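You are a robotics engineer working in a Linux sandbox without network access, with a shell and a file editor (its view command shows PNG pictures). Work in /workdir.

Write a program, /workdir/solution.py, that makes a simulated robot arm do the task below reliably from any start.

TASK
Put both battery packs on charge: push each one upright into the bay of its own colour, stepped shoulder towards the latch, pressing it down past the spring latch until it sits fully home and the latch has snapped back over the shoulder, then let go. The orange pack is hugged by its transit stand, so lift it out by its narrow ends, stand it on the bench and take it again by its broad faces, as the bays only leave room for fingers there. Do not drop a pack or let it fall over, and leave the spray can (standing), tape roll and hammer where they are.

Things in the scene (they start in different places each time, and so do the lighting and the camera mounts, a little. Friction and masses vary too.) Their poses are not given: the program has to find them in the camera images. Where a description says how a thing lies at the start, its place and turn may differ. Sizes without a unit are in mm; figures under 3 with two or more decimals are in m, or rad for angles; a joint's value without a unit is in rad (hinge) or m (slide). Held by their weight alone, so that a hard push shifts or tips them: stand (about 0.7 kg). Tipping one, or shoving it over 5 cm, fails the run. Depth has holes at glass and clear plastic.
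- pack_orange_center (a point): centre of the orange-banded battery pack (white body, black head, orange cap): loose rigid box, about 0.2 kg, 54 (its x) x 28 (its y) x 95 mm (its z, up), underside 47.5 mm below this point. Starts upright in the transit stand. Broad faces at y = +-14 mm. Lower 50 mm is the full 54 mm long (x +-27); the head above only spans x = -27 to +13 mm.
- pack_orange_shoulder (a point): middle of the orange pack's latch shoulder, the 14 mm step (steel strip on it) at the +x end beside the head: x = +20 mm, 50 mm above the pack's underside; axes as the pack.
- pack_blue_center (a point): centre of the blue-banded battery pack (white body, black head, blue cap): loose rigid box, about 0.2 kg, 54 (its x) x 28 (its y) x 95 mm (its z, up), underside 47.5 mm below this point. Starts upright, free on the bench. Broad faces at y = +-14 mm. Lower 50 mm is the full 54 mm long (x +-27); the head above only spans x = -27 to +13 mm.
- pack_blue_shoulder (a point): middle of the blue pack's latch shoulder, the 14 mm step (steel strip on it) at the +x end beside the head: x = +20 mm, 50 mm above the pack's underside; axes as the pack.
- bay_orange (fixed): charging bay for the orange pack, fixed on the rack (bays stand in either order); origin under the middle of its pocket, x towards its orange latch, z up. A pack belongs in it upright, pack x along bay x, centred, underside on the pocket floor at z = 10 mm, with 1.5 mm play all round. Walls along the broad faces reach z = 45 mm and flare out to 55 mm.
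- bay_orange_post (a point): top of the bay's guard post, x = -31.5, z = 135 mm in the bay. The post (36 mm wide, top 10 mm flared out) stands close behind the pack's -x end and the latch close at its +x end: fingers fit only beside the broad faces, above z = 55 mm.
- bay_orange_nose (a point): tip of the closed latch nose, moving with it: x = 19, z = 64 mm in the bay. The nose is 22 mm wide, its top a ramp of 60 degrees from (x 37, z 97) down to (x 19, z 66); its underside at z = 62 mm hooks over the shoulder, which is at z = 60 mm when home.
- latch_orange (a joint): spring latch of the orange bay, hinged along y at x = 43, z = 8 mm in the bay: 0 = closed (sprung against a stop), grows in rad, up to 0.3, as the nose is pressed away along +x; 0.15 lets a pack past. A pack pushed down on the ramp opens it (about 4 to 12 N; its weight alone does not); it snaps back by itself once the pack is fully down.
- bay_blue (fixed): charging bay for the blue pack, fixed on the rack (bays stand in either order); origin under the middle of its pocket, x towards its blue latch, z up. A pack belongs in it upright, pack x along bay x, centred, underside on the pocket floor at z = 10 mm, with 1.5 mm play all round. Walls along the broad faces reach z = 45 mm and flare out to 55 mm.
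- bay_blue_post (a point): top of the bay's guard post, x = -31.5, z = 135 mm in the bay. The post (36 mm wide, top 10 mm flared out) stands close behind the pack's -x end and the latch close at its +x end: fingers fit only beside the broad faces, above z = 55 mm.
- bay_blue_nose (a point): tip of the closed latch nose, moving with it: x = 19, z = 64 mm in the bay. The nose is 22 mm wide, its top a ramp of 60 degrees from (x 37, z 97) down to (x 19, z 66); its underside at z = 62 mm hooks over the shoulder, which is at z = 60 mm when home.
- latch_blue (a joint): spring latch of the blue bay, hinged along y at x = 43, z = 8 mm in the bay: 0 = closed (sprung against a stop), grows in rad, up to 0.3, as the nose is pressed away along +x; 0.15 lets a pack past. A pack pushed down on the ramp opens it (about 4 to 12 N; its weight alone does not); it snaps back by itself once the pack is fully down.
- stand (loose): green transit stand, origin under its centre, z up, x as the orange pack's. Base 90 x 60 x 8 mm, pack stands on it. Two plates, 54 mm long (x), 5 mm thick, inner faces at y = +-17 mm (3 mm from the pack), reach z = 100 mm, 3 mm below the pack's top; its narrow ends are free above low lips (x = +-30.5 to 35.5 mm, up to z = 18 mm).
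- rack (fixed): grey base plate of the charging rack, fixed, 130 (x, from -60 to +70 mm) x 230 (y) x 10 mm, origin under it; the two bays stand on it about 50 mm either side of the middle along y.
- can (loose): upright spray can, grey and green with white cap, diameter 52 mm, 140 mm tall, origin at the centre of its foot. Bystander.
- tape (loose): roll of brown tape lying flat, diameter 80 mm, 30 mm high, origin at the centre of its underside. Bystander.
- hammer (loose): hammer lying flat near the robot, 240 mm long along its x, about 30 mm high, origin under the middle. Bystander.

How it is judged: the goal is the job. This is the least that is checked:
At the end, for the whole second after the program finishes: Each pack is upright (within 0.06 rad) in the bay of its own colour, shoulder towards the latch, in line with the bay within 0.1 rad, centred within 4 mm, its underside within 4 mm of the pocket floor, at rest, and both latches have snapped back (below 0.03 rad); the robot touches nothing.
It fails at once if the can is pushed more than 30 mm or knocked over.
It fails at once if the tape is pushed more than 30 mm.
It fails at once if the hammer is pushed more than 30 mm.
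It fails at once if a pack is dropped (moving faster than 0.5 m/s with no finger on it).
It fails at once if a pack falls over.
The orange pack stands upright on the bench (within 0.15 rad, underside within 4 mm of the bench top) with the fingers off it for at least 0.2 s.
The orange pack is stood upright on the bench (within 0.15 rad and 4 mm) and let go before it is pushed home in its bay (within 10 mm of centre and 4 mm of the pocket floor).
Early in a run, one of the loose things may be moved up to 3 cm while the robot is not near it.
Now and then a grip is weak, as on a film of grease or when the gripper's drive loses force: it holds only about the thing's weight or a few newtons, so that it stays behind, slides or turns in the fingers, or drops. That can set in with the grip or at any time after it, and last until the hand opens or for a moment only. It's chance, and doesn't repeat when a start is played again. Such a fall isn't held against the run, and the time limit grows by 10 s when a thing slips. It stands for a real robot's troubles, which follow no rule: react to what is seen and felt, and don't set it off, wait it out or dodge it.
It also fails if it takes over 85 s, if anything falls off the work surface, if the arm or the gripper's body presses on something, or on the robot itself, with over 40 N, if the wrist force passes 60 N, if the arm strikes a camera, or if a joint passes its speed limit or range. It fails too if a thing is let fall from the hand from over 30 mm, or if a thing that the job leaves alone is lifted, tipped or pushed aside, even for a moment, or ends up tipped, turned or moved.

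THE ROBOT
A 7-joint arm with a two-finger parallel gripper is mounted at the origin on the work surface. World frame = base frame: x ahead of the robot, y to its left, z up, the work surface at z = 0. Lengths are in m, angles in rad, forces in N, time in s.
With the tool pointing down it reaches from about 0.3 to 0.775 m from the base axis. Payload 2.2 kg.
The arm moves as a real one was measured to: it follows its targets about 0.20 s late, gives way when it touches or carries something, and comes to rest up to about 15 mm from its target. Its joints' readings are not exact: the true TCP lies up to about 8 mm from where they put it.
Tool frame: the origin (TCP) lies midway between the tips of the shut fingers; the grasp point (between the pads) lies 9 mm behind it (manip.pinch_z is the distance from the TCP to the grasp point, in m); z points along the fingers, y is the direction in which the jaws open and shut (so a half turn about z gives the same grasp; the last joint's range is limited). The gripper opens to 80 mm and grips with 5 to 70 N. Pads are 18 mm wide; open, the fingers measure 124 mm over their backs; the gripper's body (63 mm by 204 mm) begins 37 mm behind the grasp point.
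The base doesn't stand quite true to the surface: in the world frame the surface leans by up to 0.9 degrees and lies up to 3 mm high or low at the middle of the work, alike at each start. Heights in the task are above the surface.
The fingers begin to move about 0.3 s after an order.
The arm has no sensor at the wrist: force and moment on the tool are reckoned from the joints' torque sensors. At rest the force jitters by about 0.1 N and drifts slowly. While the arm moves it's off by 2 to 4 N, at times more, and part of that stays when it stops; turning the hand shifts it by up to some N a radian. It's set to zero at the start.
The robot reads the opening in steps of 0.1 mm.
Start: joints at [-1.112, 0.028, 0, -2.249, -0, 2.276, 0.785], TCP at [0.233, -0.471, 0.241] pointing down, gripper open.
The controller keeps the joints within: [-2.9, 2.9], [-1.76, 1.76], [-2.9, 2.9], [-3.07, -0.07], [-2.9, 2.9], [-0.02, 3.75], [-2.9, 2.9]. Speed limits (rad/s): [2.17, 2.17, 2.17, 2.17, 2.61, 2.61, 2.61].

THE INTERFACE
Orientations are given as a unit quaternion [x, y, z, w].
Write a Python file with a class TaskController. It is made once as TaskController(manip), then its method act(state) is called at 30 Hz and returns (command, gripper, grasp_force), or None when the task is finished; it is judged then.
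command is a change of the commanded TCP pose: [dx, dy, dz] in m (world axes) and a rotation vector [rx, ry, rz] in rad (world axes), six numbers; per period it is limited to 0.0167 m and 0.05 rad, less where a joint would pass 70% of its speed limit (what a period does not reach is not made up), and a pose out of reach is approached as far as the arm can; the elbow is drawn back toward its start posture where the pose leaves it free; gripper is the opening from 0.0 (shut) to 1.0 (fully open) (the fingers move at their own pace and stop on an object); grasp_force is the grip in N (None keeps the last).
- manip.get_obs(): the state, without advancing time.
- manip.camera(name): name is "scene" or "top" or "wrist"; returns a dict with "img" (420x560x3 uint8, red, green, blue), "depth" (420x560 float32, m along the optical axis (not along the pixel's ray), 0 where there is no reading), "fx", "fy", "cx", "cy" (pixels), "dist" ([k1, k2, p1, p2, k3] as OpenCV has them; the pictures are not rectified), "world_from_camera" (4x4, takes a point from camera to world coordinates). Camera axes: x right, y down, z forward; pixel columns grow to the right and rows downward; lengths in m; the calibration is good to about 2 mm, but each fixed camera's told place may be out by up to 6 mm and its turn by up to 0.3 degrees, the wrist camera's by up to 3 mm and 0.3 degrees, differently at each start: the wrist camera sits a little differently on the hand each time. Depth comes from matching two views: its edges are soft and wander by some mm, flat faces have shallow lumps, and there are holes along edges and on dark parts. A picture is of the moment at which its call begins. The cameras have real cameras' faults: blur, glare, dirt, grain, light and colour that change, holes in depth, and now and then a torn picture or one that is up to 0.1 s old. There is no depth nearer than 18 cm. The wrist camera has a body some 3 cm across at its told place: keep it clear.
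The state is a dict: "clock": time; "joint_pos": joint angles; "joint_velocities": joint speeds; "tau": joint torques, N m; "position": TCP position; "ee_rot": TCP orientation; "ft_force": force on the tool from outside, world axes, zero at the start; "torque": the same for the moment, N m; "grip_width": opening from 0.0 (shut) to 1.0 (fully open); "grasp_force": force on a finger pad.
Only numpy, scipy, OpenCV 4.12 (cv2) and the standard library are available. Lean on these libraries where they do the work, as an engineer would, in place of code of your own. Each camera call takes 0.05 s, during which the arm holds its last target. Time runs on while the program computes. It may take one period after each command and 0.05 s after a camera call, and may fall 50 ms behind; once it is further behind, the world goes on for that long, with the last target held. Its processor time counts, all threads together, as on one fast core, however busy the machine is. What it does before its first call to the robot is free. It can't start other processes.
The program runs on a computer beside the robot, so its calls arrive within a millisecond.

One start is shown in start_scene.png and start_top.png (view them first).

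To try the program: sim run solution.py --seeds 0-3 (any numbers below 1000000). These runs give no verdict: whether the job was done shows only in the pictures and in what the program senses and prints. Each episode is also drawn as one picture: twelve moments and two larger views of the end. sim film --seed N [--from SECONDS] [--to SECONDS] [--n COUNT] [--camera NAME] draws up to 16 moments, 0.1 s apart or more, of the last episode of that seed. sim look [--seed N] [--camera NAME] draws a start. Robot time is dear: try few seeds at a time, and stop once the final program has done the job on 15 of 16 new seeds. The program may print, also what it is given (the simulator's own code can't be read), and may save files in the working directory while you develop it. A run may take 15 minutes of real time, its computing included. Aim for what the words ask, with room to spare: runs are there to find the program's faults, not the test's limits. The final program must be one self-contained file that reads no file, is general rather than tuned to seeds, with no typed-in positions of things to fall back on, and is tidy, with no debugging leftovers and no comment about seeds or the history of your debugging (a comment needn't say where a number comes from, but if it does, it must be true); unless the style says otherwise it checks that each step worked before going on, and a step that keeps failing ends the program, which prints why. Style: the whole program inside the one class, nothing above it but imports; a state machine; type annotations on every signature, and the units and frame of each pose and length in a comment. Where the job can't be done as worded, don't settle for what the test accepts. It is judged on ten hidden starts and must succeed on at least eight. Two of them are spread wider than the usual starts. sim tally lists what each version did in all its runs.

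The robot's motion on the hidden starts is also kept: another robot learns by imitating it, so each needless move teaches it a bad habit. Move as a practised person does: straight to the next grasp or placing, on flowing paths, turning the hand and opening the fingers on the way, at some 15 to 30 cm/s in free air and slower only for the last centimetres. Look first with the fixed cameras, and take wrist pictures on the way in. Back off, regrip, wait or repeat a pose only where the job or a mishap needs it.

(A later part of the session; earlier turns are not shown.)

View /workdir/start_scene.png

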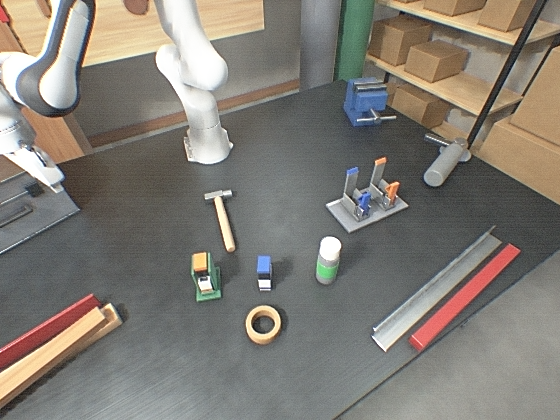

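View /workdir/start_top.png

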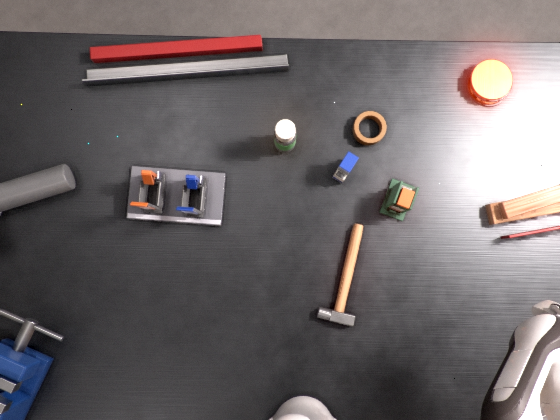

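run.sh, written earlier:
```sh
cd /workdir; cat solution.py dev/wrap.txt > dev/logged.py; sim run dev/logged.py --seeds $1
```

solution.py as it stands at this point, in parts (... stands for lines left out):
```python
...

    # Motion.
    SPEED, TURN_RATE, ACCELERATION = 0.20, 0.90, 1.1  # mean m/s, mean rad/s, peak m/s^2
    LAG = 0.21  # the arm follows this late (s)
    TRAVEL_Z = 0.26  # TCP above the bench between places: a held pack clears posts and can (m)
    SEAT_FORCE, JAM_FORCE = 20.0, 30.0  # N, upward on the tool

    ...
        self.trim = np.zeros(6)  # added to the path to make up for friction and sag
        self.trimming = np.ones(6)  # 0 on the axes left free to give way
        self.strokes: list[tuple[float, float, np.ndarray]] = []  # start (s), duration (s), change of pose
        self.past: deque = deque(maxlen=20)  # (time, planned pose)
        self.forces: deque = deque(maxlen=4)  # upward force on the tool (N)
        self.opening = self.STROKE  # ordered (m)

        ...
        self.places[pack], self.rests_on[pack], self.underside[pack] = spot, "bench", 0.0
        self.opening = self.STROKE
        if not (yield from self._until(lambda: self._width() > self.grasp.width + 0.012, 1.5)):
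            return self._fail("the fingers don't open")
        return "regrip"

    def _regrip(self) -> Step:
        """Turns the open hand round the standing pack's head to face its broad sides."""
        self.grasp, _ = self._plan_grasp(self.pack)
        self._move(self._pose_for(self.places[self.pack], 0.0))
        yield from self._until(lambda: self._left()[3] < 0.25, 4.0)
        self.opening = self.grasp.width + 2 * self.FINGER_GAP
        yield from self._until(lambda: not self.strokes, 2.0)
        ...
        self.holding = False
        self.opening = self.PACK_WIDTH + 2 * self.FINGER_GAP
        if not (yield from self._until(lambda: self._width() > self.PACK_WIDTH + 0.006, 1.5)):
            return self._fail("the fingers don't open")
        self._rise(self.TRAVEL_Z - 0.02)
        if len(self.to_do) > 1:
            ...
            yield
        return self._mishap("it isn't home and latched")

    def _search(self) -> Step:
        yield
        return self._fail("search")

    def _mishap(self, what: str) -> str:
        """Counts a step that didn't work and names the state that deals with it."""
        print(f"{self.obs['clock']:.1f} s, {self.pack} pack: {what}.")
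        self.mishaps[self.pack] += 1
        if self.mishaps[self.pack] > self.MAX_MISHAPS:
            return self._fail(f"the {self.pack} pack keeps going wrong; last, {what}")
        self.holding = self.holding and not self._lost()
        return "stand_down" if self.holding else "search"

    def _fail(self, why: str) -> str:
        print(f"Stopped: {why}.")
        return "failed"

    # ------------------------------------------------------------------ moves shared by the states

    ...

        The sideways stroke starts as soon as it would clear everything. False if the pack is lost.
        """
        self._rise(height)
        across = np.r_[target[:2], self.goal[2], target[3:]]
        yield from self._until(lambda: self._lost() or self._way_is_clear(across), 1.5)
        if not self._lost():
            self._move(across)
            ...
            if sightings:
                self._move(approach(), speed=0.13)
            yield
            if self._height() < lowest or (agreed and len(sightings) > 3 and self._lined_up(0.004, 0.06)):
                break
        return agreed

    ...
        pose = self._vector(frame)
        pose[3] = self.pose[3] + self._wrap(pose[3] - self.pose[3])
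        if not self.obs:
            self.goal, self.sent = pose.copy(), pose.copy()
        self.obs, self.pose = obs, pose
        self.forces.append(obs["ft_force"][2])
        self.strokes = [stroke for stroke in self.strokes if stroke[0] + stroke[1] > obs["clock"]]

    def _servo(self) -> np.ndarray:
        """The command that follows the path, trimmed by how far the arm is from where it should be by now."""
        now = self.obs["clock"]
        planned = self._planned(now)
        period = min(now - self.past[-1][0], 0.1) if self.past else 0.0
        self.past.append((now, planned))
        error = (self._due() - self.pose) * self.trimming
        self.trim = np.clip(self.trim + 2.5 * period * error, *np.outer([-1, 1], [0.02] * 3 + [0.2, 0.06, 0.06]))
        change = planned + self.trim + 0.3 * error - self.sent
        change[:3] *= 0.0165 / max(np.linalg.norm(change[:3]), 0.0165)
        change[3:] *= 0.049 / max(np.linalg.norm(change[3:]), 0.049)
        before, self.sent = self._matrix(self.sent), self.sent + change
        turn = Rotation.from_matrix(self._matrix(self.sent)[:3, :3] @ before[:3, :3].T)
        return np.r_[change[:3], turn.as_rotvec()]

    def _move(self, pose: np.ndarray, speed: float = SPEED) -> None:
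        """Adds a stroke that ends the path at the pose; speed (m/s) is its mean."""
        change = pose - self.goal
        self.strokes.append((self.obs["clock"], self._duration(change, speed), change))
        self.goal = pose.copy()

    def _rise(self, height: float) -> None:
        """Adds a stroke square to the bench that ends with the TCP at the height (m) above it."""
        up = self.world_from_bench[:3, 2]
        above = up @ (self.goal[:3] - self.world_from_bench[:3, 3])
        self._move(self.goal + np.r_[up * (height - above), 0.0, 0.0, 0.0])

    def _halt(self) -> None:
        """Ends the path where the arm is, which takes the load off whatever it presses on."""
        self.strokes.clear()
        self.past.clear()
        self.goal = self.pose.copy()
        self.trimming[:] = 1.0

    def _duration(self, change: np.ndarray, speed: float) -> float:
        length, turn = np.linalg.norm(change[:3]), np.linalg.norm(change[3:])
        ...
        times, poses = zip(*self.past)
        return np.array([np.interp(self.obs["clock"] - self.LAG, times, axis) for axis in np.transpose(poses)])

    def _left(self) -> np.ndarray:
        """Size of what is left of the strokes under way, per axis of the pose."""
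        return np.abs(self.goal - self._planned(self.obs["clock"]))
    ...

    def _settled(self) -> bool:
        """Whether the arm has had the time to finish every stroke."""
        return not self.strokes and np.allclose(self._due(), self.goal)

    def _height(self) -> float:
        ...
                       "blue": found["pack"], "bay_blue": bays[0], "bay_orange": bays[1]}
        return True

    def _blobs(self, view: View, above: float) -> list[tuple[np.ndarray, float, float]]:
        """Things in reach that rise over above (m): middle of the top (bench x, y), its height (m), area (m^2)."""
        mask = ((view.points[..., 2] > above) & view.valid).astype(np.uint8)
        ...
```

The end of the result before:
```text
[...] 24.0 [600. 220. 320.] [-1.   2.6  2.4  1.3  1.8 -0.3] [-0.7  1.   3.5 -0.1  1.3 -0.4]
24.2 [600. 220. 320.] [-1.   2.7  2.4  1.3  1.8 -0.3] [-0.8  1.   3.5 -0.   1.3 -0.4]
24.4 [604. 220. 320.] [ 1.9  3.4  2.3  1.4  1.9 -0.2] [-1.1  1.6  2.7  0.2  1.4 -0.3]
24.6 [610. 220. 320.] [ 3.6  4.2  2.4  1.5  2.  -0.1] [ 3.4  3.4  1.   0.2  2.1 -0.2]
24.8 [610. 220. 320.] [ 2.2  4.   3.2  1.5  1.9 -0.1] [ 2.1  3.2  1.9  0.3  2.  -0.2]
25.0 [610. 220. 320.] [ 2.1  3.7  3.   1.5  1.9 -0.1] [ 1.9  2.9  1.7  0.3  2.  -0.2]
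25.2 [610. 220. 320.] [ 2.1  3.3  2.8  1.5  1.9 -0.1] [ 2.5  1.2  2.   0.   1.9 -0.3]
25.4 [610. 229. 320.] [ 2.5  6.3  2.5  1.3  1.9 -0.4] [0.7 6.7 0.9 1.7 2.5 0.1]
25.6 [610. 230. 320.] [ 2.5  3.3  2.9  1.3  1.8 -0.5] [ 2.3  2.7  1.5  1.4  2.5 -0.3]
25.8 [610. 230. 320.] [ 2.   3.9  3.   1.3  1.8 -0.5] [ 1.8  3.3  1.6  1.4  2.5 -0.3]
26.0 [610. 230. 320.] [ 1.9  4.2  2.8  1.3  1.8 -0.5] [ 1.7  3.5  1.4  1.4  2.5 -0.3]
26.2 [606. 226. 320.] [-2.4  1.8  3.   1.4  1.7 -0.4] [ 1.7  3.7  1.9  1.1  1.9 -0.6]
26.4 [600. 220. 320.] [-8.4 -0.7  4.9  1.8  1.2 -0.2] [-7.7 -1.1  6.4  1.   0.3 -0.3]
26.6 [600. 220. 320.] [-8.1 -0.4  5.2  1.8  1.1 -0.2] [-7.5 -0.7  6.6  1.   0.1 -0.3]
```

```bash
cd /workdir; python3 - <<'E'
s=open('solution.py').read()
def rep(a,b,n=1):
    global s
    assert s.count(a)>=1,a
    s=s.replace(a,b)
def between(a,b,new):
    global s
    i=s.index(a);j=s.index(b,i);s=s[:i]+new+s[j:]
between('    def _servo(','    def _move(','''    def _servo(self) -> np.ndarray:
        """The command that follows the path, trimmed by how far the arm falls short of what it was told."""
        now = self.obs["clock"]
        planned = self._planned(now)
        period = min(now - self.past[-1][0], 0.1) if self.past else 0.0

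        # The shortfall is only telling while the arm is slow along that axis.
        recent = self._told(now - np.array([0.0, *self.LAG]))
        spread = np.ptp(recent, axis=0) / self.LAG[-1]
        haste = np.r_[np.full(2, np.hypot(*spread[:2])) / 0.05, spread[2] / 0.04, spread[3:] / 0.3]
        shortfall = recent[1:].mean(axis=0) - self.pose
        self.trim += self.trimming * (shortfall - self.trim) * period / 0.2 / (1 + haste ** 2)
        self.trim = np.clip(self.trim, -np.array(self.MAX_TRIM), self.MAX_TRIM)

        # Friction in the wrist swings the tool outward while it rises and inward while it sinks.
        self.rising = np.clip(self.rising + (planned[2] - self._planned(now - period)[2]) / 0.001, -1.0, 1.0)
        bearing = np.arctan2(planned[1], planned[0])
        yaw = planned[3] - bearing
        friction = self.rising * np.array([-0.0025 * np.cos(bearing), -0.0025 * np.sin(bearing), 0.0015,
                                           0.0, 0.011 * np.cos(yaw), 0.011 * np.sin(yaw)])

        change = planned + self.trim + friction - self.sent
        change[:3] *= 0.0165 / max(np.linalg.norm(change[:3]), 0.0165)
        change[3:] *= 0.049 / max(np.linalg.norm(change[3:]), 0.049)
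        before, self.sent = self._matrix(self.sent), self.sent + change
        self.past.append((now, self.sent - friction))
        turn = Rotation.from_matrix(self._matrix(self.sent)[:3, :3] @ before[:3, :3].T)
        return np.r_[change[:3], turn.as_rotvec()]

''')
between('    def _due(','    def _left(','''    def _told(self, times: np.ndarray) -> np.ndarray:
        """The poses the arm had been told at past times (s)."""
        stamps, poses = zip(*self.past)
        return np.array(poses)[np.maximum(np.searchsorted(stamps, times, "right") - 1, 0)]

''')
rep('''        return not self.strokes and np.allclose(self._due(), self.goal)''','''        return self.obs["clock"] > self.path_end + self.LAG[-1]''')
rep('''        self.goal = pose.copy()

    def _rise''','''        self.path_end = max(start + length for start, length, _ in self.strokes)
        self.goal = pose.copy()

    def _rise''')
rep("        self.past.clear()\n        self.goal = self.pose.copy()\n        self.trimming[:] = 1.0\n","        self.goal, self.path_end = self.pose.copy(), self.obs[\"clock\"]\n        self.trimming[:] = 0.0\n")
rep('''        change = pose - self.goal
''','''        change = pose - self.goal
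''')
rep("            self.goal, self.sent = pose.copy(), pose.copy()\n","            self.goal, self.sent = pose.copy(), pose.copy()\n            self.past.append((obs[\"clock\"], pose.copy()))\n")
rep("        period = min(now - self.past[-1][0], 0.1) if self.past else 0.0\n","        period = min(now - self.past[-1][0], 0.1)\n")
rep("    LAG = 0.21  # the arm follows this late (s)\n","    LAG = (0.10, 0.16, 0.22, 0.28, 0.34)  # the arm is at the mean of what it was told this long ago (s)\n    MAX_TRIM = (0.02, 0.02, 0.02, 0.2, 0.06, 0.06)  # per axis of the pose\n")
rep("        self.past: deque = deque(maxlen=20)  # (time, planned pose)\n","        self.path_end = 0.0  # when the last stroke ends (s)\n        self.rising = 0.0  # 1 if the path last went up, -1 if down\n        self.past: deque = deque(maxlen=20)  # (time, pose told)\n")
# trimming resumes once the fingers are open
rep('''            return self._fail("the fingers don't open")
        return "regrip"''','''            return self._fail("the fingers don't open")
        return "regrip"''')
rep('''        self.grasp, _ = self._plan_grasp(self.pack)
        self._move(self._pose_for(self.places[self.pack], 0.0))''','''        self.grasp, _ = self._plan_grasp(self.pack)
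        self.trimming[:] = 1.0
        self._move(self._pose_for(self.places[self.pack], 0.0))''')
rep('''    def _rise(self, height: float) -> None:
        """Adds a stroke square to the bench that ends with the TCP at the height (m) above it."""
''','''    def _rise(self, height: float, speed: float = SPEED) -> None:
        """Adds a stroke square to the bench that ends with the TCP at the height (m) above it."""
        self.trimming[:] = 1.0
''')
rep("(height - above), 0.0, 0.0, 0.0])","(height - above), 0.0, 0.0, 0.0], speed)")
rep("        self._rise(height)\n","        hugged = self.holding and self.rests_on[self.pack] != \"bench\"\n        self._rise(height, 0.12 if hugged else self.SPEED)\n")
rep("self._way_is_clear(across), 1.5)","self._way_is_clear(across), 2.0)")
rep('''            yield
            if self._height() < lowest''','''            for _ in range(3):  # a picture holds up the path, so leave it some periods to flow
                yield
            if self._height() < lowest''')
rep("(agreed and len(sightings) > 3 and self._lined_up(0.004, 0.06))","(agreed and len(sightings) > 2 and self._lined_up(0.008, 0.1))")
between('    def _search(','    def _mishap(','''    def _search(self) -> Step:
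        """Rises with open fingers and finds where the pack has got to."""
        self.opening = self.grasp.width + 2 * self.FINGER_GAP
        self._halt()
        yield from self._until(lambda: self._width() > self.grasp.width + 0.005 or self._height() > 0.13, 1.0)
        over_bay = np.linalg.norm(self.pose[:2] - self.places["bay_" + self.pack][:2]) < 0.08
        height = max(self._height(), 0.31 if over_bay else 0.23)
        self._rise(height)
        yield from self._until(lambda: self._height() > height - 0.02, 2.0)
        for camera in ("wrist", "scene", "top") * 3:
            view = self._look(camera)
            if view and self._find_pack(view):
                return "choose"
            yield
        return self._fail(f"the {self.pack} pack is nowhere it can be taken from")

''')
rep('''    def _blobs(self''','''    def _find_pack(self, view: View) -> bool:
        """Looks for the pack being worked on in its bay, in the stand and on the bench, and notes where it is."""
        pack, bay = self.pack, self.places["bay_" + self.pack]
        underside = self._top_height(view, bay) - self.PACK_HEIGHT
        if underside > self.BAY_FLOOR - 0.005:
            place, misfit = self._match(view, self._in_bay(underside), bay)
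            if misfit < 0.25:
                self.places[pack], self.rests_on[pack], self.underside[pack] = place, "bay", underside
                return True
        if pack == "orange":
            place = self._track(view, self.solids["stand"], self.places["stand"], "stand")
            if place is not None and abs(self._top_height(view, place) - self.PACK_HEIGHT - self.STAND_FLOOR) < 0.008:
                self.places[pack], self.rests_on[pack], self.underside[pack] = place, "stand", self.STAND_FLOOR
                return True
        others = np.array([place[:2] for name, place in self.places.items() if name != pack])
        tops = [xy for xy, z, _ in self._blobs(view, 0.07)
                if abs(z - self.PACK_HEIGHT) < 0.010 and np.linalg.norm(others - xy, axis=1).min() > 0.05]
        place, misfit = self._best_match([view], self.solids["pack"], tops, [(self.HEAD_X, 0.0)])
        if misfit < 0.25:
            self.places[pack], self.rests_on[pack], self.underside[pack] = place, "bench", 0.0
        return misfit < 0.25

    def _blobs(self''')
open('solution.py','w').write(s)
E
sed -i "s/due=s._due()/due=s._told(st['clock']-np.array(s.LAG)).mean(0)-s.trim/" dev/wrap.txt; rm data/s0_*; bash dev/run.sh 1; python3 dev/ev.py 1; python3 dev/ev.py 1 0 24 4
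```

```text
seed 1: ran (31.71 s, 0.21 s of it while the program computed)
  peaks (forces smoothed over 0.04 s; joint_speed as a share of its limit): {'wrist_N': 17.34, 'joint_speed': 0.5}
  printed:
    Both packs are home and latched.
    log 1
seed 1 drawn, picture: /workdir/pics/film_19_1.png
1 run
0.00 choose -> orange False [ 0.075  -1.5708  0.    ]
0.34 reach -> orange False [ 0.075  -1.5708  0.    ]
1.77 reach #2 track orange [ 0.585  -0.3375 -0.4118] 0.0232 lvl 0.0092 h 0.2437
1.93 reach #3 track orange [ 0.5856 -0.3379 -0.4275] 0.0246 lvl 0.0092 h 0.2344
2.08 reach #4 track orange [ 0.5862 -0.3385 -0.4169] 0.0226 lvl 0.0091 h 0.2311
2.23 reach #5 track orange [ 0.5865 -0.3388 -0.4195] 0.0254 lvl 0.009 h 0.2185
2.38 reach #6 track orange [ 0.5866 -0.3384 -0.4088] 0.0257 lvl 0.0089 h 0.1946
3.26 grip -> orange False [ 0.075  -1.5708  0.    ]
3.38 grip #7 track can [ 0.6714 -0.0293 -3.405 ] 0.1542 lvl -0.0005 h 0.092
3.41 grip #7 track blue [ 0.5954 -0.1515 -3.1296] 0.2227 lvl -0.0003 h 0.0894
3.88 stand_down spot [0.505  0.04   0.3057]
3.88 stand_down -> orange False [ 0.075  -1.5708  0.    ]
8.39 regrip -> orange True [0.075 0.    0.   ]
10.16 grip -> orange True [0.075 0.    0.   ]
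10.89 carry -> orange True [0.075 0.    0.   ]
12.06 carry #9 track bay_orange [0.5745 0.2082 0.2905] 0.0674 lvl 0.0061 h 0.2583
12.06 carry      shift [ 1.4109 -2.0393  0.    ]
12.21 carry #10 track bay_orange [0.5752 0.2084 0.2895] 0.0533 lvl 0.0063 h 0.264
12.21 carry      shift [ 1.4109 -2.0393  0.    ]
12.36 carry #11 track bay_orange [0.5758 0.2086 0.3039] 0.0684 lvl 0.0063 h 0.2586
12.36 carry      shift [ 1.4209 -2.006   0.    ]
12.51 carry #12 track bay_orange [0.5766 0.2095 0.3024] 0.1031 lvl 0.0063 h 0.2433
12.51 carry      shift [ 1.959  -1.5793  0.    ]
12.66 carry #13 track bay_orange [0.5763 0.2094 0.3062] 0.0595 lvl 0.0062 h 0.2262
12.66 carry      shift [ 1.2862 -1.4041  0.    ]
13.51 push -> orange True [0.075 0.    0.   ]
16.27 release -> orange True [0.075 0.    0.   ]
16.82 release #14 track can [ 0.6694 -0.0292 -3.9041] 0.1679 lvl -0.0005 h 0.0943
16.86 release #14 track blue [ 0.5956 -0.1494 -3.0737] 0.1439 lvl -0.0004 h 0.0943
17.52 release #15 home True [0.5756 0.2092 0.2933] 0.0449 0.1455 0.1153
17.52 choose -> blue True [0.075  3.1416 0.    ]
17.61 reach -> blue True [0.075  3.1416 0.    ]
19.01 reach #16 track blue [ 0.609  -0.1629 -2.9794] 0.0248 lvl 0.0087 h 0.2353
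19.16 reach #17 track blue [ 0.6079 -0.1631 -2.9892] 0.02 lvl 0.0084 h 0.2363
19.31 reach #18 track blue [ 0.607  -0.1638 -2.9908] 0.0287 lvl 0.0081 h 0.2353
19.46 reach #19 track blue [ 0.6066 -0.164  -2.9782] 0.0347 lvl 0.0079 h 0.2242
19.61 reach #20 track blue [ 0.6058 -0.1635 -2.9762] 0.0143 lvl 0.0078 h 0.2005
20.59 grip -> blue True [0.075  3.1416 0.    ]
21.19 carry -> blue True [0.075  3.1416 0.    ]
24.62 carry #21 track bay_blue [0.5507 0.3052 0.2987] 0.0585 lvl 0.0058 h 0.269
24.62 carry      shift [-1.1151 -1.3771  0.    ]
24.77 carry #22 track bay_blue [0.5512 0.3052 0.2812] 0.0525 lvl 0.006 h 0.2619
24.77 carry      shift [-1.1151 -1.3771  0.    ]
24.93 carry #23 track bay_blue [0.5513 0.3065 0.2722] 0.0516 lvl 0.006 h 0.2583
24.93 carry      shift [-1.1151 -1.3771  0.    ]
25.07 carry #24 track bay_blue [0.5512 0.3067 0.282 ] 0.0344 lvl 0.006 h 0.2477
25.07 carry      shift [-1.1151 -1.3771  0.    ]
25.23 carry #25 track bay_blue [0.5517 0.3064 0.2827] 0.0568 lvl 0.0059 h 0.2333
25.23 carry      shift [-1.1151 -1.3771  0.    ]
25.38 carry #26 track bay_blue [0.5515 0.3075 0.2845] 0.1142 lvl 0.0058 h 0.2255
25.38 carry      shift [-1.1151 -1.3771  0.    ]
26.32 push -> blue True [0.075  3.1416 0.    ]
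29.09 release -> blue True [0.075  3.1416 0.    ]
30.36 release #27 home True [0.5513 0.3075 0.2854] 0.0482 0.1462 0.1154
30.36 done -> blue True [0.075  3.1416 0.    ]
 0.00 choose  h240.3 err    0.0    0.0    0.0    0.0    0.0    0.0 | trim    0.0    0.0    0.0    0.0 | F    0.0    0.0    0.0 | w80.0 g0 cpu1290
 0.44 reach   h240.3 err   -0.0    0.0   -0.0   -0.0    0.0   -0.0 | trim    0.0    0.0   -0.0    0.0 | F   -0.0    0.0   -0.0 | w80.0 g0 cpu2
 0.57 reach   h240.3 err   -0.9   -0.3   -0.3    2.9    0.2    0.0 | trim    0.2    0.1    0.1   -0.9 | F   -0.1   -0.3    0.1 | w80.0 g0 cpu2
 0.71 reach   h240.2 err   -2.4   -0.5   -0.9    3.9    1.0    0.1 | trim    0.7    0.2    0.6   -3.3 | F   -1.7   -0.9   -0.8 | w76.6 g0 cpu2
 0.84 reach   h240.2 err   -2.3    0.6   -1.3    3.1    0.7    0.2 | trim    0.9    0.2    1.5   -4.2 | F   -1.6   -0.1    0.1 | w65.9 g0 cpu0
 0.97 reach   h241.3 err   -0.6    3.2   -0.4    4.3   -0.4    0.6 | trim    0.9    0.1    2.2   -4.9 | F   -1.9    1.4    0.4 | w64.2 g0 cpu0
 1.11 reach   h244.0 err    0.8    6.2    1.1    5.4   -1.4    1.6 | trim    0.9   -0.0    1.8   -5.6 | F   -1.1   -0.5   -0.4 | w64.0 g0 cpu2
 1.24 reach   h246.1 err    1.4    8.5    1.7    5.6   -0.9    3.0 | trim    0.9   -0.2    0.6   -6.0 | F   -1.3    0.7    0.3 | w64.0 g0 cpu1
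 1.38 reach   h246.4 err    1.2   10.3    1.4    4.9    1.6    4.4 | trim    0.8   -0.4   -0.6   -6.2 | F   -2.3   -0.6    1.7 | w64.0 g0 cpu0
 1.51 reach   h245.6 err    2.1   12.1    0.8   -0.3    3.1    2.8 | trim    0.8   -0.6   -1.4   -6.5 | F   -2.6   -0.8    0.7 | w64.0 g0 cpu2
 1.64 reach   h244.5 err    0.9   12.4    0.4    0.6    3.1    0.5 | trim    0.8   -0.9   -1.9   -6.8 | F   -2.9    0.5    0.6 | w64.0 g0 cpu2
 1.77 reach   h235.4 err   -0.4   12.2    0.1    1.6    3.0   -0.8 | trim    0.8   -1.1   -2.0   -7.2 | F   -4.0   -0.6   -0.5 | w64.0 g0 cpu147
 2.01 reach   h233.3 err   -2.4    9.4   -0.2    5.1    1.4    1.6 | trim    1.0   -2.0   -1.9   -9.3 | F   -3.9    0.2    1.9 | w64.0 g0 cpu2
 2.19 reach   h222.2 err   -2.0    7.6    0.2    1.8    1.7   -1.0 | trim    1.2   -2.8   -1.8  -11.3 | F   -4.2   -0.1   -1.0 | w64.0 g0 cpu2
 2.38 reach   h194.8 err   -2.7    4.4   -2.6    3.0    1.2   -5.0 | trim    2.2   -4.8   -1.8  -14.6 | F   -3.7    1.7   -0.1 | w64.0 g0 cpu79
 2.56 reach   h157.6 err   -2.4    0.7   -3.4   -6.6    0.8   -5.3 | trim    3.7   -6.0   -1.6  -13.7 | F   -4.7    1.5    0.2 | w64.0 g0 cpu0
 2.69 reach   h131.9 err   -1.8   -0.7   -4.6  -14.4   -0.3   -3.6 | trim    4.8   -5.8   -1.4   -5.6 | F   -4.4    0.5   -0.3 | w64.0 g0 cpu2
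 2.83 reach   h113.4 err   -0.8   -0.4   -7.6  -12.8    0.2   -3.4 | trim    5.5   -5.3   -0.4    3.3 | F   -4.7    1.2   -1.4 | w64.0 g0 cpu0
 2.96 reach   h107.5 err    0.6   -0.2   -4.6   -8.5   -0.1   -1.9 | trim    5.5   -5.2    2.4   10.7 | F   -5.7    0.8   -0.5 | w64.0 g0 cpu0
 3.09 reach   h108.2 err    1.2   -0.3    0.2   -3.8   -1.8    1.0 | trim    4.6   -5.0    3.3   14.8 | F   -5.8    1.3    0.3 | w64.0 g0 cpu2
 3.23 reach   h104.2 err    1.0   -0.5    3.4   -1.6   -2.6    1.6 | trim    3.7   -4.6    2.9   16.6 | F   -4.5    1.3    1.4 | w64.0 g0 cpu2
 3.41 grip    h 89.4 err    0.1   -0.4    1.2   -0.1   -2.1   -0.7 | trim    3.2   -4.0    2.1   17.2 | F   -4.9    0.8    1.1 | w64.0 g0 cpu68
 3.54 grip    h 82.7 err   -0.1   -0.5   -0.8    0.8   -2.5   -1.2 | trim    3.3   -3.6    2.3   16.9 | F   -3.8    1.7   -0.2 | w64.0 g0 cpu0
 3.67 grip    h 81.8 err    0.2   -0.7   -0.5    1.5   -3.2   -0.2 | trim    3.2   -3.2    2.9   15.8 | F   -3.6    1.7    0.5 | w56.3 g0 cpu2
 3.81 grip    h 81.9 err    0.3   -0.7   -0.4    1.9   -3.9   -0.1 | trim    3.0   -2.6    3.2   14.4 | F   -3.9    2.3   -0.2 | w43.4 g0 cpu0
 3.94 stand_d h 81.8 err    0.3   -0.6   -0.5    2.1   -4.3   -0.2 | trim    2.8   -2.1    3.6   12.7 | F   -3.9    2.2   -0.5 | w39.4 g60 cpu5
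 4.08 stand_d h 81.9 err    0.3   -0.6   -1.1    1.4   -3.2   -0.1 | trim    2.6   -1.7    4.0   11.4 | F   -4.0    2.2   -0.9 | w39.4 g60 cpu4
 4.21 stand_d h 83.1 err    0.2   -0.4   -4.6    0.8   -0.9   -1.1 | trim    2.4   -1.3    4.7   10.6 | F   -3.9    1.8   -3.7 | w39.4 g60 cpu7
 4.34 stand_d h 92.2 err    0.5   -0.5   -7.8    0.5   -0.5   -1.8 | trim    2.1   -0.9    5.2   10.1 | F   -5.3    2.1   -4.7 | w39.4 g60 cpu4
 4.47 stand_d h112.0 err    1.2   -0.9   -7.2    0.2   -1.0   -0.6 | trim    1.4   -0.4    5.5    9.8 | F   -4.9   -0.6   -4.4 | w39.4 g55 cpu5
 4.61 stand_d h138.1 err    1.3   -0.8   -3.9   -0.1   -1.3    0.5 | trim    0.4    0.3    5.7    9.8 | F   -4.4   -0.2   -2.1 | w39.5 g54 cpu0
 4.74 stand_d h164.3 err    1.1   -1.1   -0.7   -0.4   -1.4    0.7 | trim   -0.2    0.8    5.8   10.1 | F   -3.9    0.5   -2.6 | w39.5 g54 cpu1
 4.88 stand_d h186.7 err    2.7   -2.9    1.7    0.3   -1.7    0.7 | trim   -0.6    1.3    5.7   10.1 | F   -2.8   -1.3   -0.2 | w39.5 g54 cpu4
 5.01 stand_d h200.8 err    5.2   -4.1    2.0    0.9   -1.5    0.6 | trim   -1.0    1.6    5.4    9.8 | F   -3.2   -2.6   -0.8 | w39.5 g54 cpu0
 5.14 stand_d h204.9 err    6.5   -2.4   -0.3    1.7    0.5   -6.3 | trim   -1.2    1.7    5.1    9.4 | F   -1.6   -0.4    0.5 | w39.5 g54 cpu2
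 5.28 stand_d h204.1 err    6.8    0.7   -1.6    2.6    3.3  -13.0 | trim   -1.4    1.7    6.1    8.8 | F   -2.0   -0.1   -1.7 | w39.5 g54 cpu2
 5.41 stand_d h203.7 err    8.3    3.0   -1.6    3.3    4.0   -9.5 | trim   -1.6    1.7    7.4    8.3 | F   -2.4   -1.8   -0.7 | w39.5 g54 cpu0
 5.54 stand_d h205.2 err    9.0    4.9   -0.9    4.0    3.4   -6.1 | trim   -1.8    1.6    8.4    7.6 | F   -0.7   -0.9   -2.1 | w39.5 g54 cpu0
 5.67 stand_d h208.0 err    8.3    6.8    0.1    4.5    2.5   -4.2 | trim   -2.0    1.5    8.6    6.9 | F   -2.3    0.2   -1.6 | w39.5 g54 cpu1
 5.81 stand_d h210.6 err    6.6    8.5    0.6    4.3    1.8   -2.5 | trim   -2.1    1.3    8.2    6.2 | F   -1.5   -1.9   -2.0 | w39.5 g54 cpu1
 5.94 stand_d h212.1 err    4.3    9.4    0.7    3.7    1.0   -1.3 | trim   -2.2    1.1    7.7    5.5 | F   -1.9    0.5   -1.5 | w39.5 g54 cpu0
 6.12 stand_d h208.9 err    0.8    9.0    0.5    1.1   -0.3   -0.4 | trim   -2.3    0.6    7.1    4.4 | F   -1.1    1.5   -2.3 | w39.5 g54 cpu0
 6.26 stand_d h205.7 err    2.8    4.3    1.7   -2.1   -3.3   12.4 | trim   -2.4    0.4    6.7    5.6 | F   -1.9    1.1   -0.2 | w39.5 g54 cpu1
 6.39 stand_d h192.4 err   -0.2    6.9    1.9    3.8   -1.2   12.6 | trim   -2.5   -0.0    6.6    5.1 | F   -2.4    1.4   -0.0 | w39.5 g54 cpu0
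 6.53 stand_d h171.0 err   -3.6    4.5    4.1    1.7    3.4    9.3 | trim   -1.9   -1.2    6.5    4.5 | F    0.6    1.0   -0.5 | w39.5 g54 cpu3
 6.66 stand_d h144.2 err   -3.6    0.9    4.9    4.7    3.2    6.0 | trim    0.5   -2.6    6.4    1.3 | F    0.4    2.3   -0.5 | w39.5 g54 cpu3
 6.79 stand_d h117.0 err   -2.8   -2.1    3.2    3.1    2.7    2.5 | trim    2.7   -1.8    6.4   -1.8 | F    0.7    0.9   -1.6 | w39.5 g54 cpu3
 6.92 stand_d h 96.0 err   -3.2   -2.5   -0.3    1.3    3.8   -1.2 | trim    4.9   -0.0    6.4   -3.3 | F    1.0    1.3   -2.7 | w39.5 g54 cpu3
 7.06 stand_d h 86.5 err   -1.7   -1.0   -0.9    1.1    3.2   -1.1 | trim    6.5    1.1    6.4   -4.2 | F    1.8    0.2   -1.6 | w39.5 g54 cpu0
 7.19 stand_d h 83.8 err    0.2    0.4    0.9    1.1    0.9    1.3 | trim    6.8    1.1    6.4   -5.1 | F    0.4    0.1   -1.2 | w39.5 g54 cpu0
 7.33 stand_d h 81.3 err    0.5    0.8    3.0    0.7   -0.2    1.5 | trim    6.4    0.5    6.4   -5.8 | F   -0.3    0.1   -0.5 | w39.5 g54 cpu2
 7.46 stand_d h 77.2 err    0.1    0.3    3.6    0.2   -0.1    0.5 | trim    6.2    0.1    6.4   -6.1 | F   -0.8    0.2   -0.6 | w39.5 g54 cpu0
 7.59 stand_d h 74.2 err    0.5   -0.2    4.3   -0.5   -0.9    1.5 | trim    6.1    0.1    6.4   -6.0 | F   -1.0    0.8    2.2 | w39.5 g54 cpu0
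 7.72 stand_d h 74.1 err    0.8   -0.2    6.5    0.0   -2.0    1.3 | trim    5.5    0.3    6.4   -5.8 | F   -1.0    0.8    2.2 | w39.5 g54 cpu3
 7.86 stand_d h 74.1 err    0.7   -0.1    7.1    0.5   -2.6    0.9 | trim    4.9    0.4    6.4   -6.1 | F   -1.1    0.6    3.0 | w39.5 g54 cpu2
 7.99 stand_d h 74.1 err    1.0   -0.2    5.8    1.0   -4.2    1.2 | trim    4.9    0.4    6.4   -6.1 | F   -0.7    0.6    1.1 | w39.5 g54 cpu1
 8.12 stand_d h 74.5 err    1.4   -0.4    3.2    1.2   -5.2    1.5 | trim    4.9    0.4    6.4   -6.1 | F   -0.5    0.6   -0.2 | w39.5 g54 cpu0
 8.26 stand_d h 74.8 err    1.5   -0.4    0.7    1.4   -5.3    1.2 | trim    4.9    0.4    6.4   -6.1 | F   -0.9    0.7    1.3 | w42.9 g0 cpu0
 8.39 regrip  h 75.5 err    2.4   -0.4    1.2    1.6   -6.3    2.8 | trim    4.5    0.5    6.2   -6.4 | F   -0.9    0.3    1.6 | w55.1 g0 cpu12
 8.53 regrip  h 75.7 err    1.6   -0.2    0.8    0.9   -4.5    1.7 | trim    3.0    0.7    5.4   -7.4 | F   -1.1    0.5    1.3 | w68.2 g0 cpu3
 8.66 regrip  h 75.7 err    1.2    0.1    0.6   -5.4   -3.8    1.4 | trim    1.9    0.7    4.9   -6.0 | F   -1.2    0.4    1.5 | w78.7 g0 cpu2
 8.79 regrip  h 75.7 err    1.3   -0.0    0.7   -5.0   -4.7    1.3 | trim    0.9    0.7    4.4   -4.5 | F   -0.9    1.2    1.3 | w79.9 g0 cpu2
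 8.93 regrip  h 75.7 err    1.1    0.1    0.7   -3.1   -5.5    0.8 | trim    0.0    0.7    3.8   -4.1 | F   -1.0    0.8    1.5 | w80.0 g0 cpu0
 9.06 regrip  h 76.0 err    0.9    0.8    0.8   -3.1   -4.4    1.4 | trim   -0.8    0.2    3.2   -3.9 | F    0.8    1.3    0.3 | w80.0 g0 cpu2
 9.19 regrip  h 76.3 err    0.6    0.7    0.9   -5.0   -2.9    2.2 | trim   -1.3   -0.4    2.5   -3.7 | F    1.5    0.8    1.5 | w80.0 g0 cpu1
 9.32 regrip  h 76.3 err   -0.3    0.2    0.7   -9.2   -0.2    1.4 | trim   -1.4   -0.8    1.9   -3.4 | F    1.4    3.7    0.7 | w80.0 g0 cpu0
 9.46 regrip  h 76.2 err   -1.1    0.2    0.6  -14.3    1.7    1.9 | trim   -0.7   -0.9    1.4   -3.0 | F    2.8    3.1   -0.1 | w80.0 g0 cpu0
 9.59 regrip  h 76.1 err   -1.5    0.3    0.5  -16.2    0.7    0.8 | trim    0.4   -1.1    0.9   -2.5 | F    3.2    5.2    0.8 | w80.0 g0 cpu0
 9.72 regrip  h 76.0 err   -1.6    0.3    0.5  -17.2   -0.0   -0.6 | trim    1.6   -1.3    0.5   -1.8 | F    3.3    5.8    1.5 | w80.0 g0 cpu2
 9.86 regrip  h 76.0 err   -1.1    0.2    0.5  -18.2    0.0   -1.1 | trim    2.5   -1.5    0.2   -1.0 | F    1.4    5.5    0.3 | w80.0 g0 cpu0
 9.99 regrip  h 75.9 err   -0.6    0.0    0.4  -19.1    0.1   -1.1 | trim    3.1   -1.5   -0.2    0.3 | F    0.5    6.0   -1.2 | w80.0 g0 cpu2
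10.12 regrip  h 75.6 err   -0.3   -0.1    0.2  -19.2    0.2   -0.8 | trim    3.5   -1.5   -0.4    2.6 | F    1.4    6.6    0.6 | w73.8 g0 cpu0
10.26 grip    h 75.3 err   -0.2   -0.1    0.0  -16.2    0.4   -0.4 | trim    3.6   -1.4   -0.4    7.7 | F    2.2    6.6    0.1 | w61.1 g0 cpu0
10.39 grip    h 75.1 err   -0.1   -0.1    0.0   -9.5    0.4   -0.4 | trim    3.7   -1.3   -0.4   15.2 | F    2.1    6.7    0.3 | w52.7 g0 cpu0
10.53 grip    h 75.1 err   -0.1   -0.1    0.1   -0.9    0.4   -0.6 | trim    3.8   -1.3   -0.5   18.2 | F    2.3    7.5    0.7 | w52.0 g0 cpu0
10.66 grip    h 75.0 err   -0.0   -0.5   -0.0    2.0    0.7   -1.3 | trim    3.8   -1.0   -0.5   17.2 | F    2.5    7.5    0.4 | w48.6 g0 cpu0
10.79 grip    h 74.8 err    0.0   -0.8   -0.1    2.5    1.2   -2.6 | trim    3.8   -0.4   -0.4   15.3 | F    2.8    7.4    0.5 | w36.4 g0 cpu0
10.93 carry   h 74.7 err    0.1   -0.6   -0.1    3.0    1.3   -3.3 | trim    3.8    0.2   -0.3   13.0 | F    2.5    7.3    0.7 | w27.5 g60 cpu5
11.06 carry   h 74.7 err    0.2   -0.4   -0.5    2.0    1.6   -1.8 | trim    3.7    0.5   -0.2   11.0 | F    3.2    7.3    1.0 | w27.5 g60 cpu6
11.19 carry   h 75.4 err   -0.2    0.0   -5.1    0.7    6.6    2.8 | trim    3.7    0.7    0.3   10.1 | F    3.2    7.3   -2.5 | w27.5 g60 cpu6
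11.32 carry   h 84.7 err    0.8   -0.1  -11.6   -0.1    8.7    4.2 | trim    3.5    0.7    0.7    9.9 | F    2.7    7.2   -4.5 | w27.5 g60 cpu5
11.46 carry   h109.7 err    3.0   -0.7  -13.9   -0.6    6.1    1.4 | trim    1.8    1.1    1.0   10.3 | F    3.0    6.8   -3.1 | w27.5 g60 cpu1
11.59 carry   h146.4 err    4.1   -1.5  -11.0   -0.8    3.0   -1.8 | trim   -0.4    1.7    1.2   10.9 | F    2.8    7.5   -3.0 | w27.5 g60 cpu0
11.72 carry   h186.9 err    3.5   -2.5   -5.9   -0.0    0.2   -4.5 | trim   -1.2    2.1    1.3   11.6 | F    2.1    5.7   -3.3 | w27.5 g60 cpu0
11.86 carry   h223.5 err    0.8   -1.7   -0.9   10.6   -3.4   -4.2 | trim   -1.3    2.2    1.4    6.1 | F    1.4    4.5   -1.4 | w27.5 g60 cpu2
11.99 carry   h250.0 err   -3.1    0.2    2.7   11.2   -6.2   -4.6 | trim   -1.3    2.2    1.3   -3.1 | F    2.5    6.2   -1.7 | w27.5 g60 cpu2
12.18 carry   h263.8 err  -10.4    3.4    2.5    5.2   -5.9    1.5 | trim   -0.9    2.1   -1.1  -11.5 | F    2.6    8.7   -1.6 | w27.5 g60 cpu2
12.36 carry   h258.6 err  -11.6    4.0   -0.0    0.6   -5.5    6.4 | trim   -0.2    1.9   -1.9  -14.1 | F    1.4    7.1   -0.2 | w27.5 g60 cpu77
12.59 carry   h233.3 err   -8.4    1.7   -5.0    0.4    4.0    4.9 | trim    2.7    1.2   -0.9  -14.3 | F    1.7    9.9    0.1 | w27.5 g60 cpu0
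12.78 carry   h219.8 err   -1.6   -0.4   -5.9   -3.3    6.2    3.6 | trim    5.7    1.0    4.4  -12.4 | F    0.3    8.8   -0.7 | w27.5 g60 cpu0
12.91 carry   h221.0 err    1.0   -0.8   -3.4   -6.2    1.6    2.6 | trim    5.6    1.5    7.0   -8.0 | F    1.5    8.3   -2.1 | w27.5 g60 cpu3
13.04 carry   h225.4 err    2.0    0.5   -0.4   -5.2   -2.5    1.8 | trim    4.3    1.5    7.8   -3.4 | F    1.7    7.3   -0.6 | w27.5 g60 cpu0
13.18 carry   h224.7 err    1.0    1.1    1.9   -3.8    0.8    0.2 | trim    3.2    0.7    7.6   -0.0 | F    1.3    7.2   -0.2 | w27.5 g60 cpu4
13.31 carry   h216.2 err    0.9    1.0    4.7   -2.7    2.0   -0.7 | trim    2.5   -0.1    7.3    2.4 | F    2.1    8.6    0.8 | w27.5 g60 cpu0
13.44 carry   h199.1 err    0.7    0.4    3.4   -2.4    2.2   -0.5 | trim    1.9   -0.6    7.0    4.3 | F    2.5    8.5   -0.1 | w27.5 g60 cpu0
13.57 push    h182.3 err    0.3   -0.1   -0.3   -2.9    3.8   -0.0 | trim    1.5   -0.6    6.9    6.5 | F    2.5    7.8   -1.6 | w27.5 g60 cpu1
13.71 push    h174.3 err    0.5   -0.1   -1.7   -3.1    3.2   -0.5 | trim    1.2   -0.5    6.9    8.9 | F    2.6    8.4   -1.8 | w27.5 g60 cpu0
13.84 push    h173.3 err    0.9    0.3   -0.0   -2.4   -0.1   -1.6 | trim    0.6   -0.6    6.9   11.1 | F    2.6    8.6   -1.6 | w27.5 g60 cpu0
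13.97 push    h171.8 err    0.6    0.3    2.1   -1.8   -1.5   -2.3 | trim   -0.0   -0.8    6.9   12.6 | F    2.5    8.9   -1.5 | w27.5 g60 cpu2
14.11 push    h167.3 err   -0.3   -0.1    3.4   -1.8   -0.7   -2.8 | trim   -0.1   -0.9    6.9   14.0 | F    1.8    8.4   -0.2 | w27.5 g60 cpu0
14.24 push    h160.2 err   -1.2   -0.5    4.0   -1.4    1.5   -3.1 | trim    0.6   -0.6    6.9   15.3 | F    1.7    8.7    0.6 | w27.5 g60 cpu3
14.38 push    h152.1 err   -1.4   -0.7    4.9   -0.5    1.9   -3.0 | trim    1.7   -0.1    6.9   16.0 | F   -0.9    7.8    1.9 | w27.5 g60 cpu2
14.51 push    h142.3 err   -1.1   -0.7    4.8    0.0    1.3   -2.5 | trim    2.6    0.4    6.9   16.1 | F   -0.3    8.1   -1.4 | w27.5 g60 cpu0
14.64 push    h130.5 err   -1.9   -1.2    2.8    0.7    4.0   -3.6 | trim    2.6    0.4    6.9   16.1 | F   -0.2    8.7   -0.6 | w27.5 g60 cpu0
14.78 push    h120.5 err   -2.8   -0.1    2.2    2.4    5.0   -3.6 | trim    2.6    0.4    6.9   16.1 | F   -0.2    8.0   -1.0 | w27.5 g60 cpu0
14.91 push    h111.3 err   -3.0   -0.8    1.4    2.1    6.1   -4.5 | trim    2.6    0.4    6.9   16.1 | F   -1.2   10.0   -0.5 | w27.5 g60 cpu0
15.04 push    h104.0 err   -3.1   -0.6    1.1    2.6    6.0   -4.7 | trim    2.6    0.4    6.9   16.1 | F   -0.9    8.0   -1.0 | w27.5 g60 cpu2
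15.18 push    h 98.2 err   -3.2   -0.5    0.6    3.2    5.7   -5.4 | trim    2.6    0.4    6.9   16.1 | F   -0.5    7.3   -0.6 | w27.5 g60 cpu1
15.31 push    h 93.6 err   -2.3   -0.2    0.2    3.9    0.9   -5.8 | trim    2.6    0.4    6.9   16.1 | F   -7.1    6.3   22.8 | w27.5 g60 cpu3
15.44 push    h 93.7 err   -1.4    0.1    4.3    4.8   -3.8   -7.1 | trim    2.6    0.4    6.9   16.1 | F   -0.1    7.8    2.0 | w27.5 g60 cpu0
15.57 push    h 93.6 err   -1.3    0.2    8.7    5.4   -4.1   -8.7 | trim    2.6    0.4    6.9   16.1 | F   -1.5    7.2    4.6 | w27.5 g60 cpu0
15.71 push    h 93.6 err   -1.3    0.3   13.4    4.9   -4.2   -9.6 | trim    2.6    0.4    6.9   16.1 | F   -3.1    6.7    7.7 | w27.5 g60 cpu2
15.84 push    h 93.5 err   -1.3    0.3   17.8    4.7   -4.2  -10.2 | trim    2.6    0.4    6.9   16.1 | F   -4.4    6.2   10.6 | w27.5 g60 cpu1
15.97 push    h 93.5 err   -1.4    0.3   21.1    4.7   -4.1  -10.3 | trim    2.6    0.4    6.9   16.1 | F   -5.6    5.8   13.2 | w27.5 g60 cpu0
16.11 push    h 93.4 err   -1.4    0.3   22.9    4.7   -4.1  -10.3 | trim    2.6    0.4    6.9   16.1 | F   -6.2    5.5   14.8 | w27.5 g60 cpu2
16.24 push    h 93.4 err   -1.4    0.3   23.4    4.7   -4.0  -10.2 | trim    2.6    0.4    6.9   16.1 | F   -6.3    5.6   14.9 | w27.5 g60 cpu0
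16.38 release h 93.6 err   -1.1    0.3   20.3    4.0   -3.5   -8.4 | trim    2.6    0.4    6.9   16.1 | F   -3.9    6.7    6.6 | w27.5 g60 cpu0
16.51 release h 93.8 err   -0.6    0.5   11.1    3.8   -2.3   -7.3 | trim    2.6    0.4    6.9   16.1 | F   -2.9    6.3    2.0 | w27.5 g60 cpu0
16.64 release h 94.0 err    0.4    0.6    2.0    3.5   -3.0   -5.4 | trim    2.6    0.4    6.9   16.1 | F    0.7    7.7    0.0 | w30.8 g0 cpu0
16.82 release h 94.3 err    0.8   -0.2    0.4    2.1   -3.3   -3.3 | trim    1.6    0.5    6.4   13.3 | F    0.1    7.4   -0.1 | w47.9 g0 cpu30
16.96 release h 94.8 err    0.6   -0.4   -1.2    1.7   -1.9   -2.7 | trim    1.0    0.8    6.4   11.9 | F    0.1    7.7   -0.8 | w51.7 g0 cpu2
17.09 release h103.5 err    0.6   -0.5   -2.1    1.1    0.6   -2.6 | trim    0.6    1.2    6.6   10.7 | F    0.8    7.4   -2.1 | w52.0 g0 cpu0
17.23 release h126.4 err    1.7   -0.2   -3.4    0.4    0.0   -3.0 | trim   -0.4    1.4    6.7   10.2 | F    1.4   10.0   -1.8 | w52.0 g0 cpu0
17.36 release h159.6 err    2.1    0.0    0.2   -0.2   -1.3   -2.8 | trim   -1.9    1.5    6.7   10.2 | F    3.3    7.8   -2.6 | w52.0 g0 cpu0
17.49 release h195.1 err    1.1    0.0    4.6   -0.4   -2.1   -2.3 | trim   -3.1    1.4    6.6   10.4 | F    2.6    7.9   -0.0 | w52.0 g0 cpu0
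17.68 reach   h232.8 err   -0.7   -0.2    7.9   -0.2   -2.9   -1.4 | trim   -2.9    1.6    6.0   10.8 | F    1.8    8.6    0.1 | w52.0 g0 cpu3
17.81 reach   h244.0 err   -1.0   -0.0    5.3    0.1   -4.6   -0.6 | trim   -2.1    1.8    4.2   10.8 | F    1.7   10.0    1.2 | w52.0 g0 cpu2
17.94 reach   h243.1 err   -0.8    1.8    2.6    1.0   -2.1   -0.9 | trim   -1.8    1.5    2.2   10.2 | F    1.1   10.8    0.8 | w52.0 g0 cpu1
18.07 reach   h238.5 err   -0.4    0.9    0.5    0.1    3.4   -1.9 | trim   -1.7    1.3    1.6    9.9 | F    0.6   10.9    0.5 | w52.0 g0 cpu0
18.21 reach   h234.0 err    1.9    1.1   -1.1   -0.0    4.7   -1.7 | trim   -1.8    1.2    2.0    9.7 | F    1.8    7.6    1.2 | w52.0 g0 cpu1
18.34 reach   h230.2 err    5.7   -3.1   -2.5   -2.0    4.2   -1.0 | trim   -1.9    1.3    3.6   10.5 | F    1.9    8.2    1.2 | w52.0 g0 cpu0
18.48 reach   h229.2 err    7.6   -4.2   -2.2   -1.5    3.7   -0.9 | trim   -2.1    1.4    5.5   11.3 | F    1.1    7.9   -0.3 | w52.0 g0 cpu2
18.61 reach   h231.2 err    7.7   -6.5   -0.7   -1.3    2.3   -0.5 | trim   -2.2    1.5    6.4   12.6 | F    2.8    8.7   -0.4 | w52.0 g0 cpu0
18.74 reach   h233.9 err    6.5   -8.0    0.7   -1.3    0.6   -0.1 | trim   -2.4    1.7    6.2   13.3 | F    3.2    6.3   -0.8 | w52.0 g0 cpu2
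18.88 reach   h235.1 err    4.2   -8.6    0.8   -0.7   -0.2    0.4 | trim   -2.5    1.9    5.6   14.3 | F    3.1    6.5    0.4 | w52.0 g0 cpu0
19.01 reach   h236.0 err   -0.2  -10.0    0.7   -1.3   -0.5    1.1 | trim   -2.5    2.1    5.0   14.7 | F    2.7    5.6    0.2 | w52.0 g0 cpu69
19.24 reach   h236.6 err   -7.4   -4.7    2.0    0.8   -2.6    1.2 | trim   -2.1    2.6    3.3   14.3 | F    2.4    6.4    1.6 | w52.0 g0 cpu3
19.43 reach   h227.9 err   -8.6   -1.4    4.8    0.9   -2.3    1.4 | trim   -1.2    2.7    2.7   12.6 | F    3.5    5.8    0.4 | w52.0 g0 cpu2
19.61 reach   h200.5 err   -6.8    0.6    2.3    1.1    0.9    0.5 | trim    1.4    2.6    2.5   11.2 | F    2.1    5.9    0.7 | w52.0 g0 cpu81
19.79 reach   h163.8 err   -3.5    1.5   -0.7    2.3    3.2   -0.4 | trim    4.7    1.9    2.4    9.4 | F    1.5    5.2    0.6 | w52.0 g0 cpu0
19.93 reach   h137.4 err   -2.2    2.5    1.5    0.2    2.2   -0.3 | trim    6.1    0.7    2.3    9.0 | F    2.1    6.3   -0.3 | w52.0 g0 cpu3
20.06 reach   h116.0 err   -1.0    1.5   -2.5   -0.1    3.3   -0.1 | trim    6.8   -0.4    2.5    8.4 | F    1.0    6.6   -1.0 | w52.0 g0 cpu2
20.19 reach   h105.5 err    0.2    0.2   -2.8   -0.9    2.6    0.6 | trim    7.0   -0.8    3.6    8.9 | F    1.8    7.2   -0.4 | w52.0 g0 cpu3
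20.32 reach   h104.9 err    1.1   -0.3   -0.2   -0.9   -0.3    1.1 | trim    6.4   -0.7    4.4    9.7 | F    1.5    6.9   -1.1 | w52.0 g0 cpu0
20.46 reach   h104.4 err    1.3   -0.1    3.6   -0.5   -2.6    1.3 | trim    5.4   -0.5    3.8   10.2 | F    1.8    6.9   -0.5 | w52.0 g0 cpu0
20.59 grip    h 96.3 err    1.1    0.2    4.3   -0.4   -2.2    1.6 | trim    4.4   -0.6    3.2   10.5 | F    2.8    5.8    1.3 | w52.0 g0 cpu1
20.73 grip    h 83.6 err    0.4    0.4    2.0   -0.4   -0.1    2.3 | trim    3.8   -0.8    2.6   10.8 | F    1.7    5.1    1.9 | w52.0 g0 cpu3
20.86 grip    h 75.7 err    0.1    0.3   -0.5   -0.6    0.4    2.8 | trim    3.7   -1.1    2.6   11.2 | F    1.7    5.1    0.6 | w52.0 g0 cpu2
20.99 grip    h 74.3 err    0.4    0.2   -0.3   -0.9   -1.2    2.9 | trim    3.5   -1.3    3.0   11.8 | F    1.9    5.3    1.1 | w45.8 g0 cpu2
21.12 grip    h 74.6 err    0.6    0.2   -0.1   -1.1   -2.1    3.0 | trim    3.0   -1.4    3.1   12.6 | F    1.8    4.9    0.9 | w33.1 g0 cpu0
21.26 carry   h 74.5 err    0.5    0.2   -0.2   -1.1   -1.8    3.3 | trim    2.6   -1.6    3.2   13.6 | F    2.0    4.9    0.6 | w27.5 g60 cpu4
21.39 carry   h 74.6 err    0.6    0.2   -1.2    0.4   -1.5    2.6 | trim    2.1   -1.7    3.5   13.9 | F    2.0    5.2   -0.3 | w27.5 g60 cpu6
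21.52 carry   h 77.1 err    0.2    0.1   -5.0    3.4    1.5    1.8 | trim    1.9   -1.8    3.9   12.0 | F    2.2    5.5   -2.7 | w27.5 g60 cpu4
21.66 carry   h 92.1 err    1.1   -0.1  -10.2    5.6    2.2    2.4 | trim    1.3   -1.8    4.2    8.1 | F    1.9    5.9   -3.5 | w27.5 g60 cpu6
21.79 carry   h122.8 err    2.5   -0.3   -7.2    7.1   -0.3    2.6 | trim   -0.2   -1.6    4.4    2.9 | F    4.2    7.7   -3.5 | w27.5 g60 cpu0
21.93 carry   h162.3 err    2.6   -0.8   -4.3    5.9   -2.0    2.2 | trim   -2.0   -1.3    4.5   -2.1 | F    0.7    6.4   -2.5 | w27.5 g60 cpu3
22.06 carry   h202.0 err    1.4   -0.4    1.8    2.0   -2.1    1.3 | trim   -2.9   -1.0    4.5   -4.3 | F    3.5    6.6   -2.0 | w27.5 g60 cpu2
22.19 carry   h234.7 err    0.1    0.4    3.3  -10.0   -2.1    0.5 | trim   -3.1   -0.9    4.4   -2.6 | F    1.8    7.0   -1.6 | w27.5 g60 cpu0
22.32 carry   h255.9 err   -0.4    2.1    4.4   -7.6   -2.3    0.7 | trim   -3.0   -1.3    4.0   -1.1 | F    2.3    7.0   -0.7 | w27.5 g60 cpu2
22.46 carry   h263.2 err    1.1    1.2    2.3  -12.5   -2.0    0.8 | trim   -3.1   -1.5    2.6    0.3 | F    1.7    6.5   -0.9 | w27.5 g60 cpu1
22.59 carry   h260.4 err    1.5    1.7   -1.3   -6.6    2.3    3.6 | trim   -3.2   -1.6    2.7    0.9 | F    1.1    8.7    0.3 | w27.5 g60 cpu0
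22.73 carry   h256.4 err    1.3    1.1   -3.0  -12.2    5.0    7.1 | trim   -3.4   -1.7    4.7    1.8 | F    1.9    8.7   -1.8 | w27.5 g60 cpu2
22.86 carry   h256.3 err    1.3    1.9   -2.1  -11.6    3.3    8.2 | trim   -3.4   -1.9    6.6    2.1 | F    2.1    9.2   -1.0 | w27.5 g60 cpu0
22.99 carry   h259.5 err    1.1    2.7   -0.2  -10.6    0.1    6.6 | trim   -3.5   -2.0    7.2    2.6 | F   -0.4    9.5   -1.0 | w27.5 g60 cpu2
23.12 carry   h263.0 err    0.6    3.1    0.9   -9.7   -2.4    3.5 | trim   -3.5   -2.2    6.8    2.8 | F   -0.8    9.0   -1.5 | w27.5 g60 cpu2
23.26 carry   h264.6 err   -0.5    4.7    0.9   -0.1   -3.3    1.5 | trim   -3.5   -2.4    6.0    3.0 | F   -0.6    9.6   -1.4 | w27.5 g60 cpu2
23.39 carry   h264.6 err   -1.3    3.6    0.4   -8.1   -4.2    0.6 | trim   -3.5   -2.6    5.6    3.2 | F   -2.2    9.3   -1.8 | w27.5 g60 cpu0
23.52 carry   h264.1 err   -2.3    4.9   -0.1    1.3   -5.0   -0.1 | trim   -3.4   -2.8    5.5    3.4 | F   -2.9   10.6   -2.2 | w27.5 g60 cpu2
23.66 carry   h264.1 err   -2.7    3.7   -0.1   -7.9   -6.4   -1.4 | trim   -3.3   -3.0    5.6    3.5 | F   -4.0    9.5   -2.0 | w27.5 g60 cpu0
23.79 carry   h264.6 err   -3.3    5.1    0.0    0.4   -7.2   -3.5 | trim   -3.2   -3.1    5.7    3.6 | F   -4.2    8.4   -1.7 | w27.5 g60 cpu0
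23.93 carry   h265.3 err   -4.4    3.5    0.1   -8.8   -6.2   -5.4 | trim   -3.0   -3.3    5.6    3.8 | F   -5.0    8.5   -2.6 | w27.5 g60 cpu2
```

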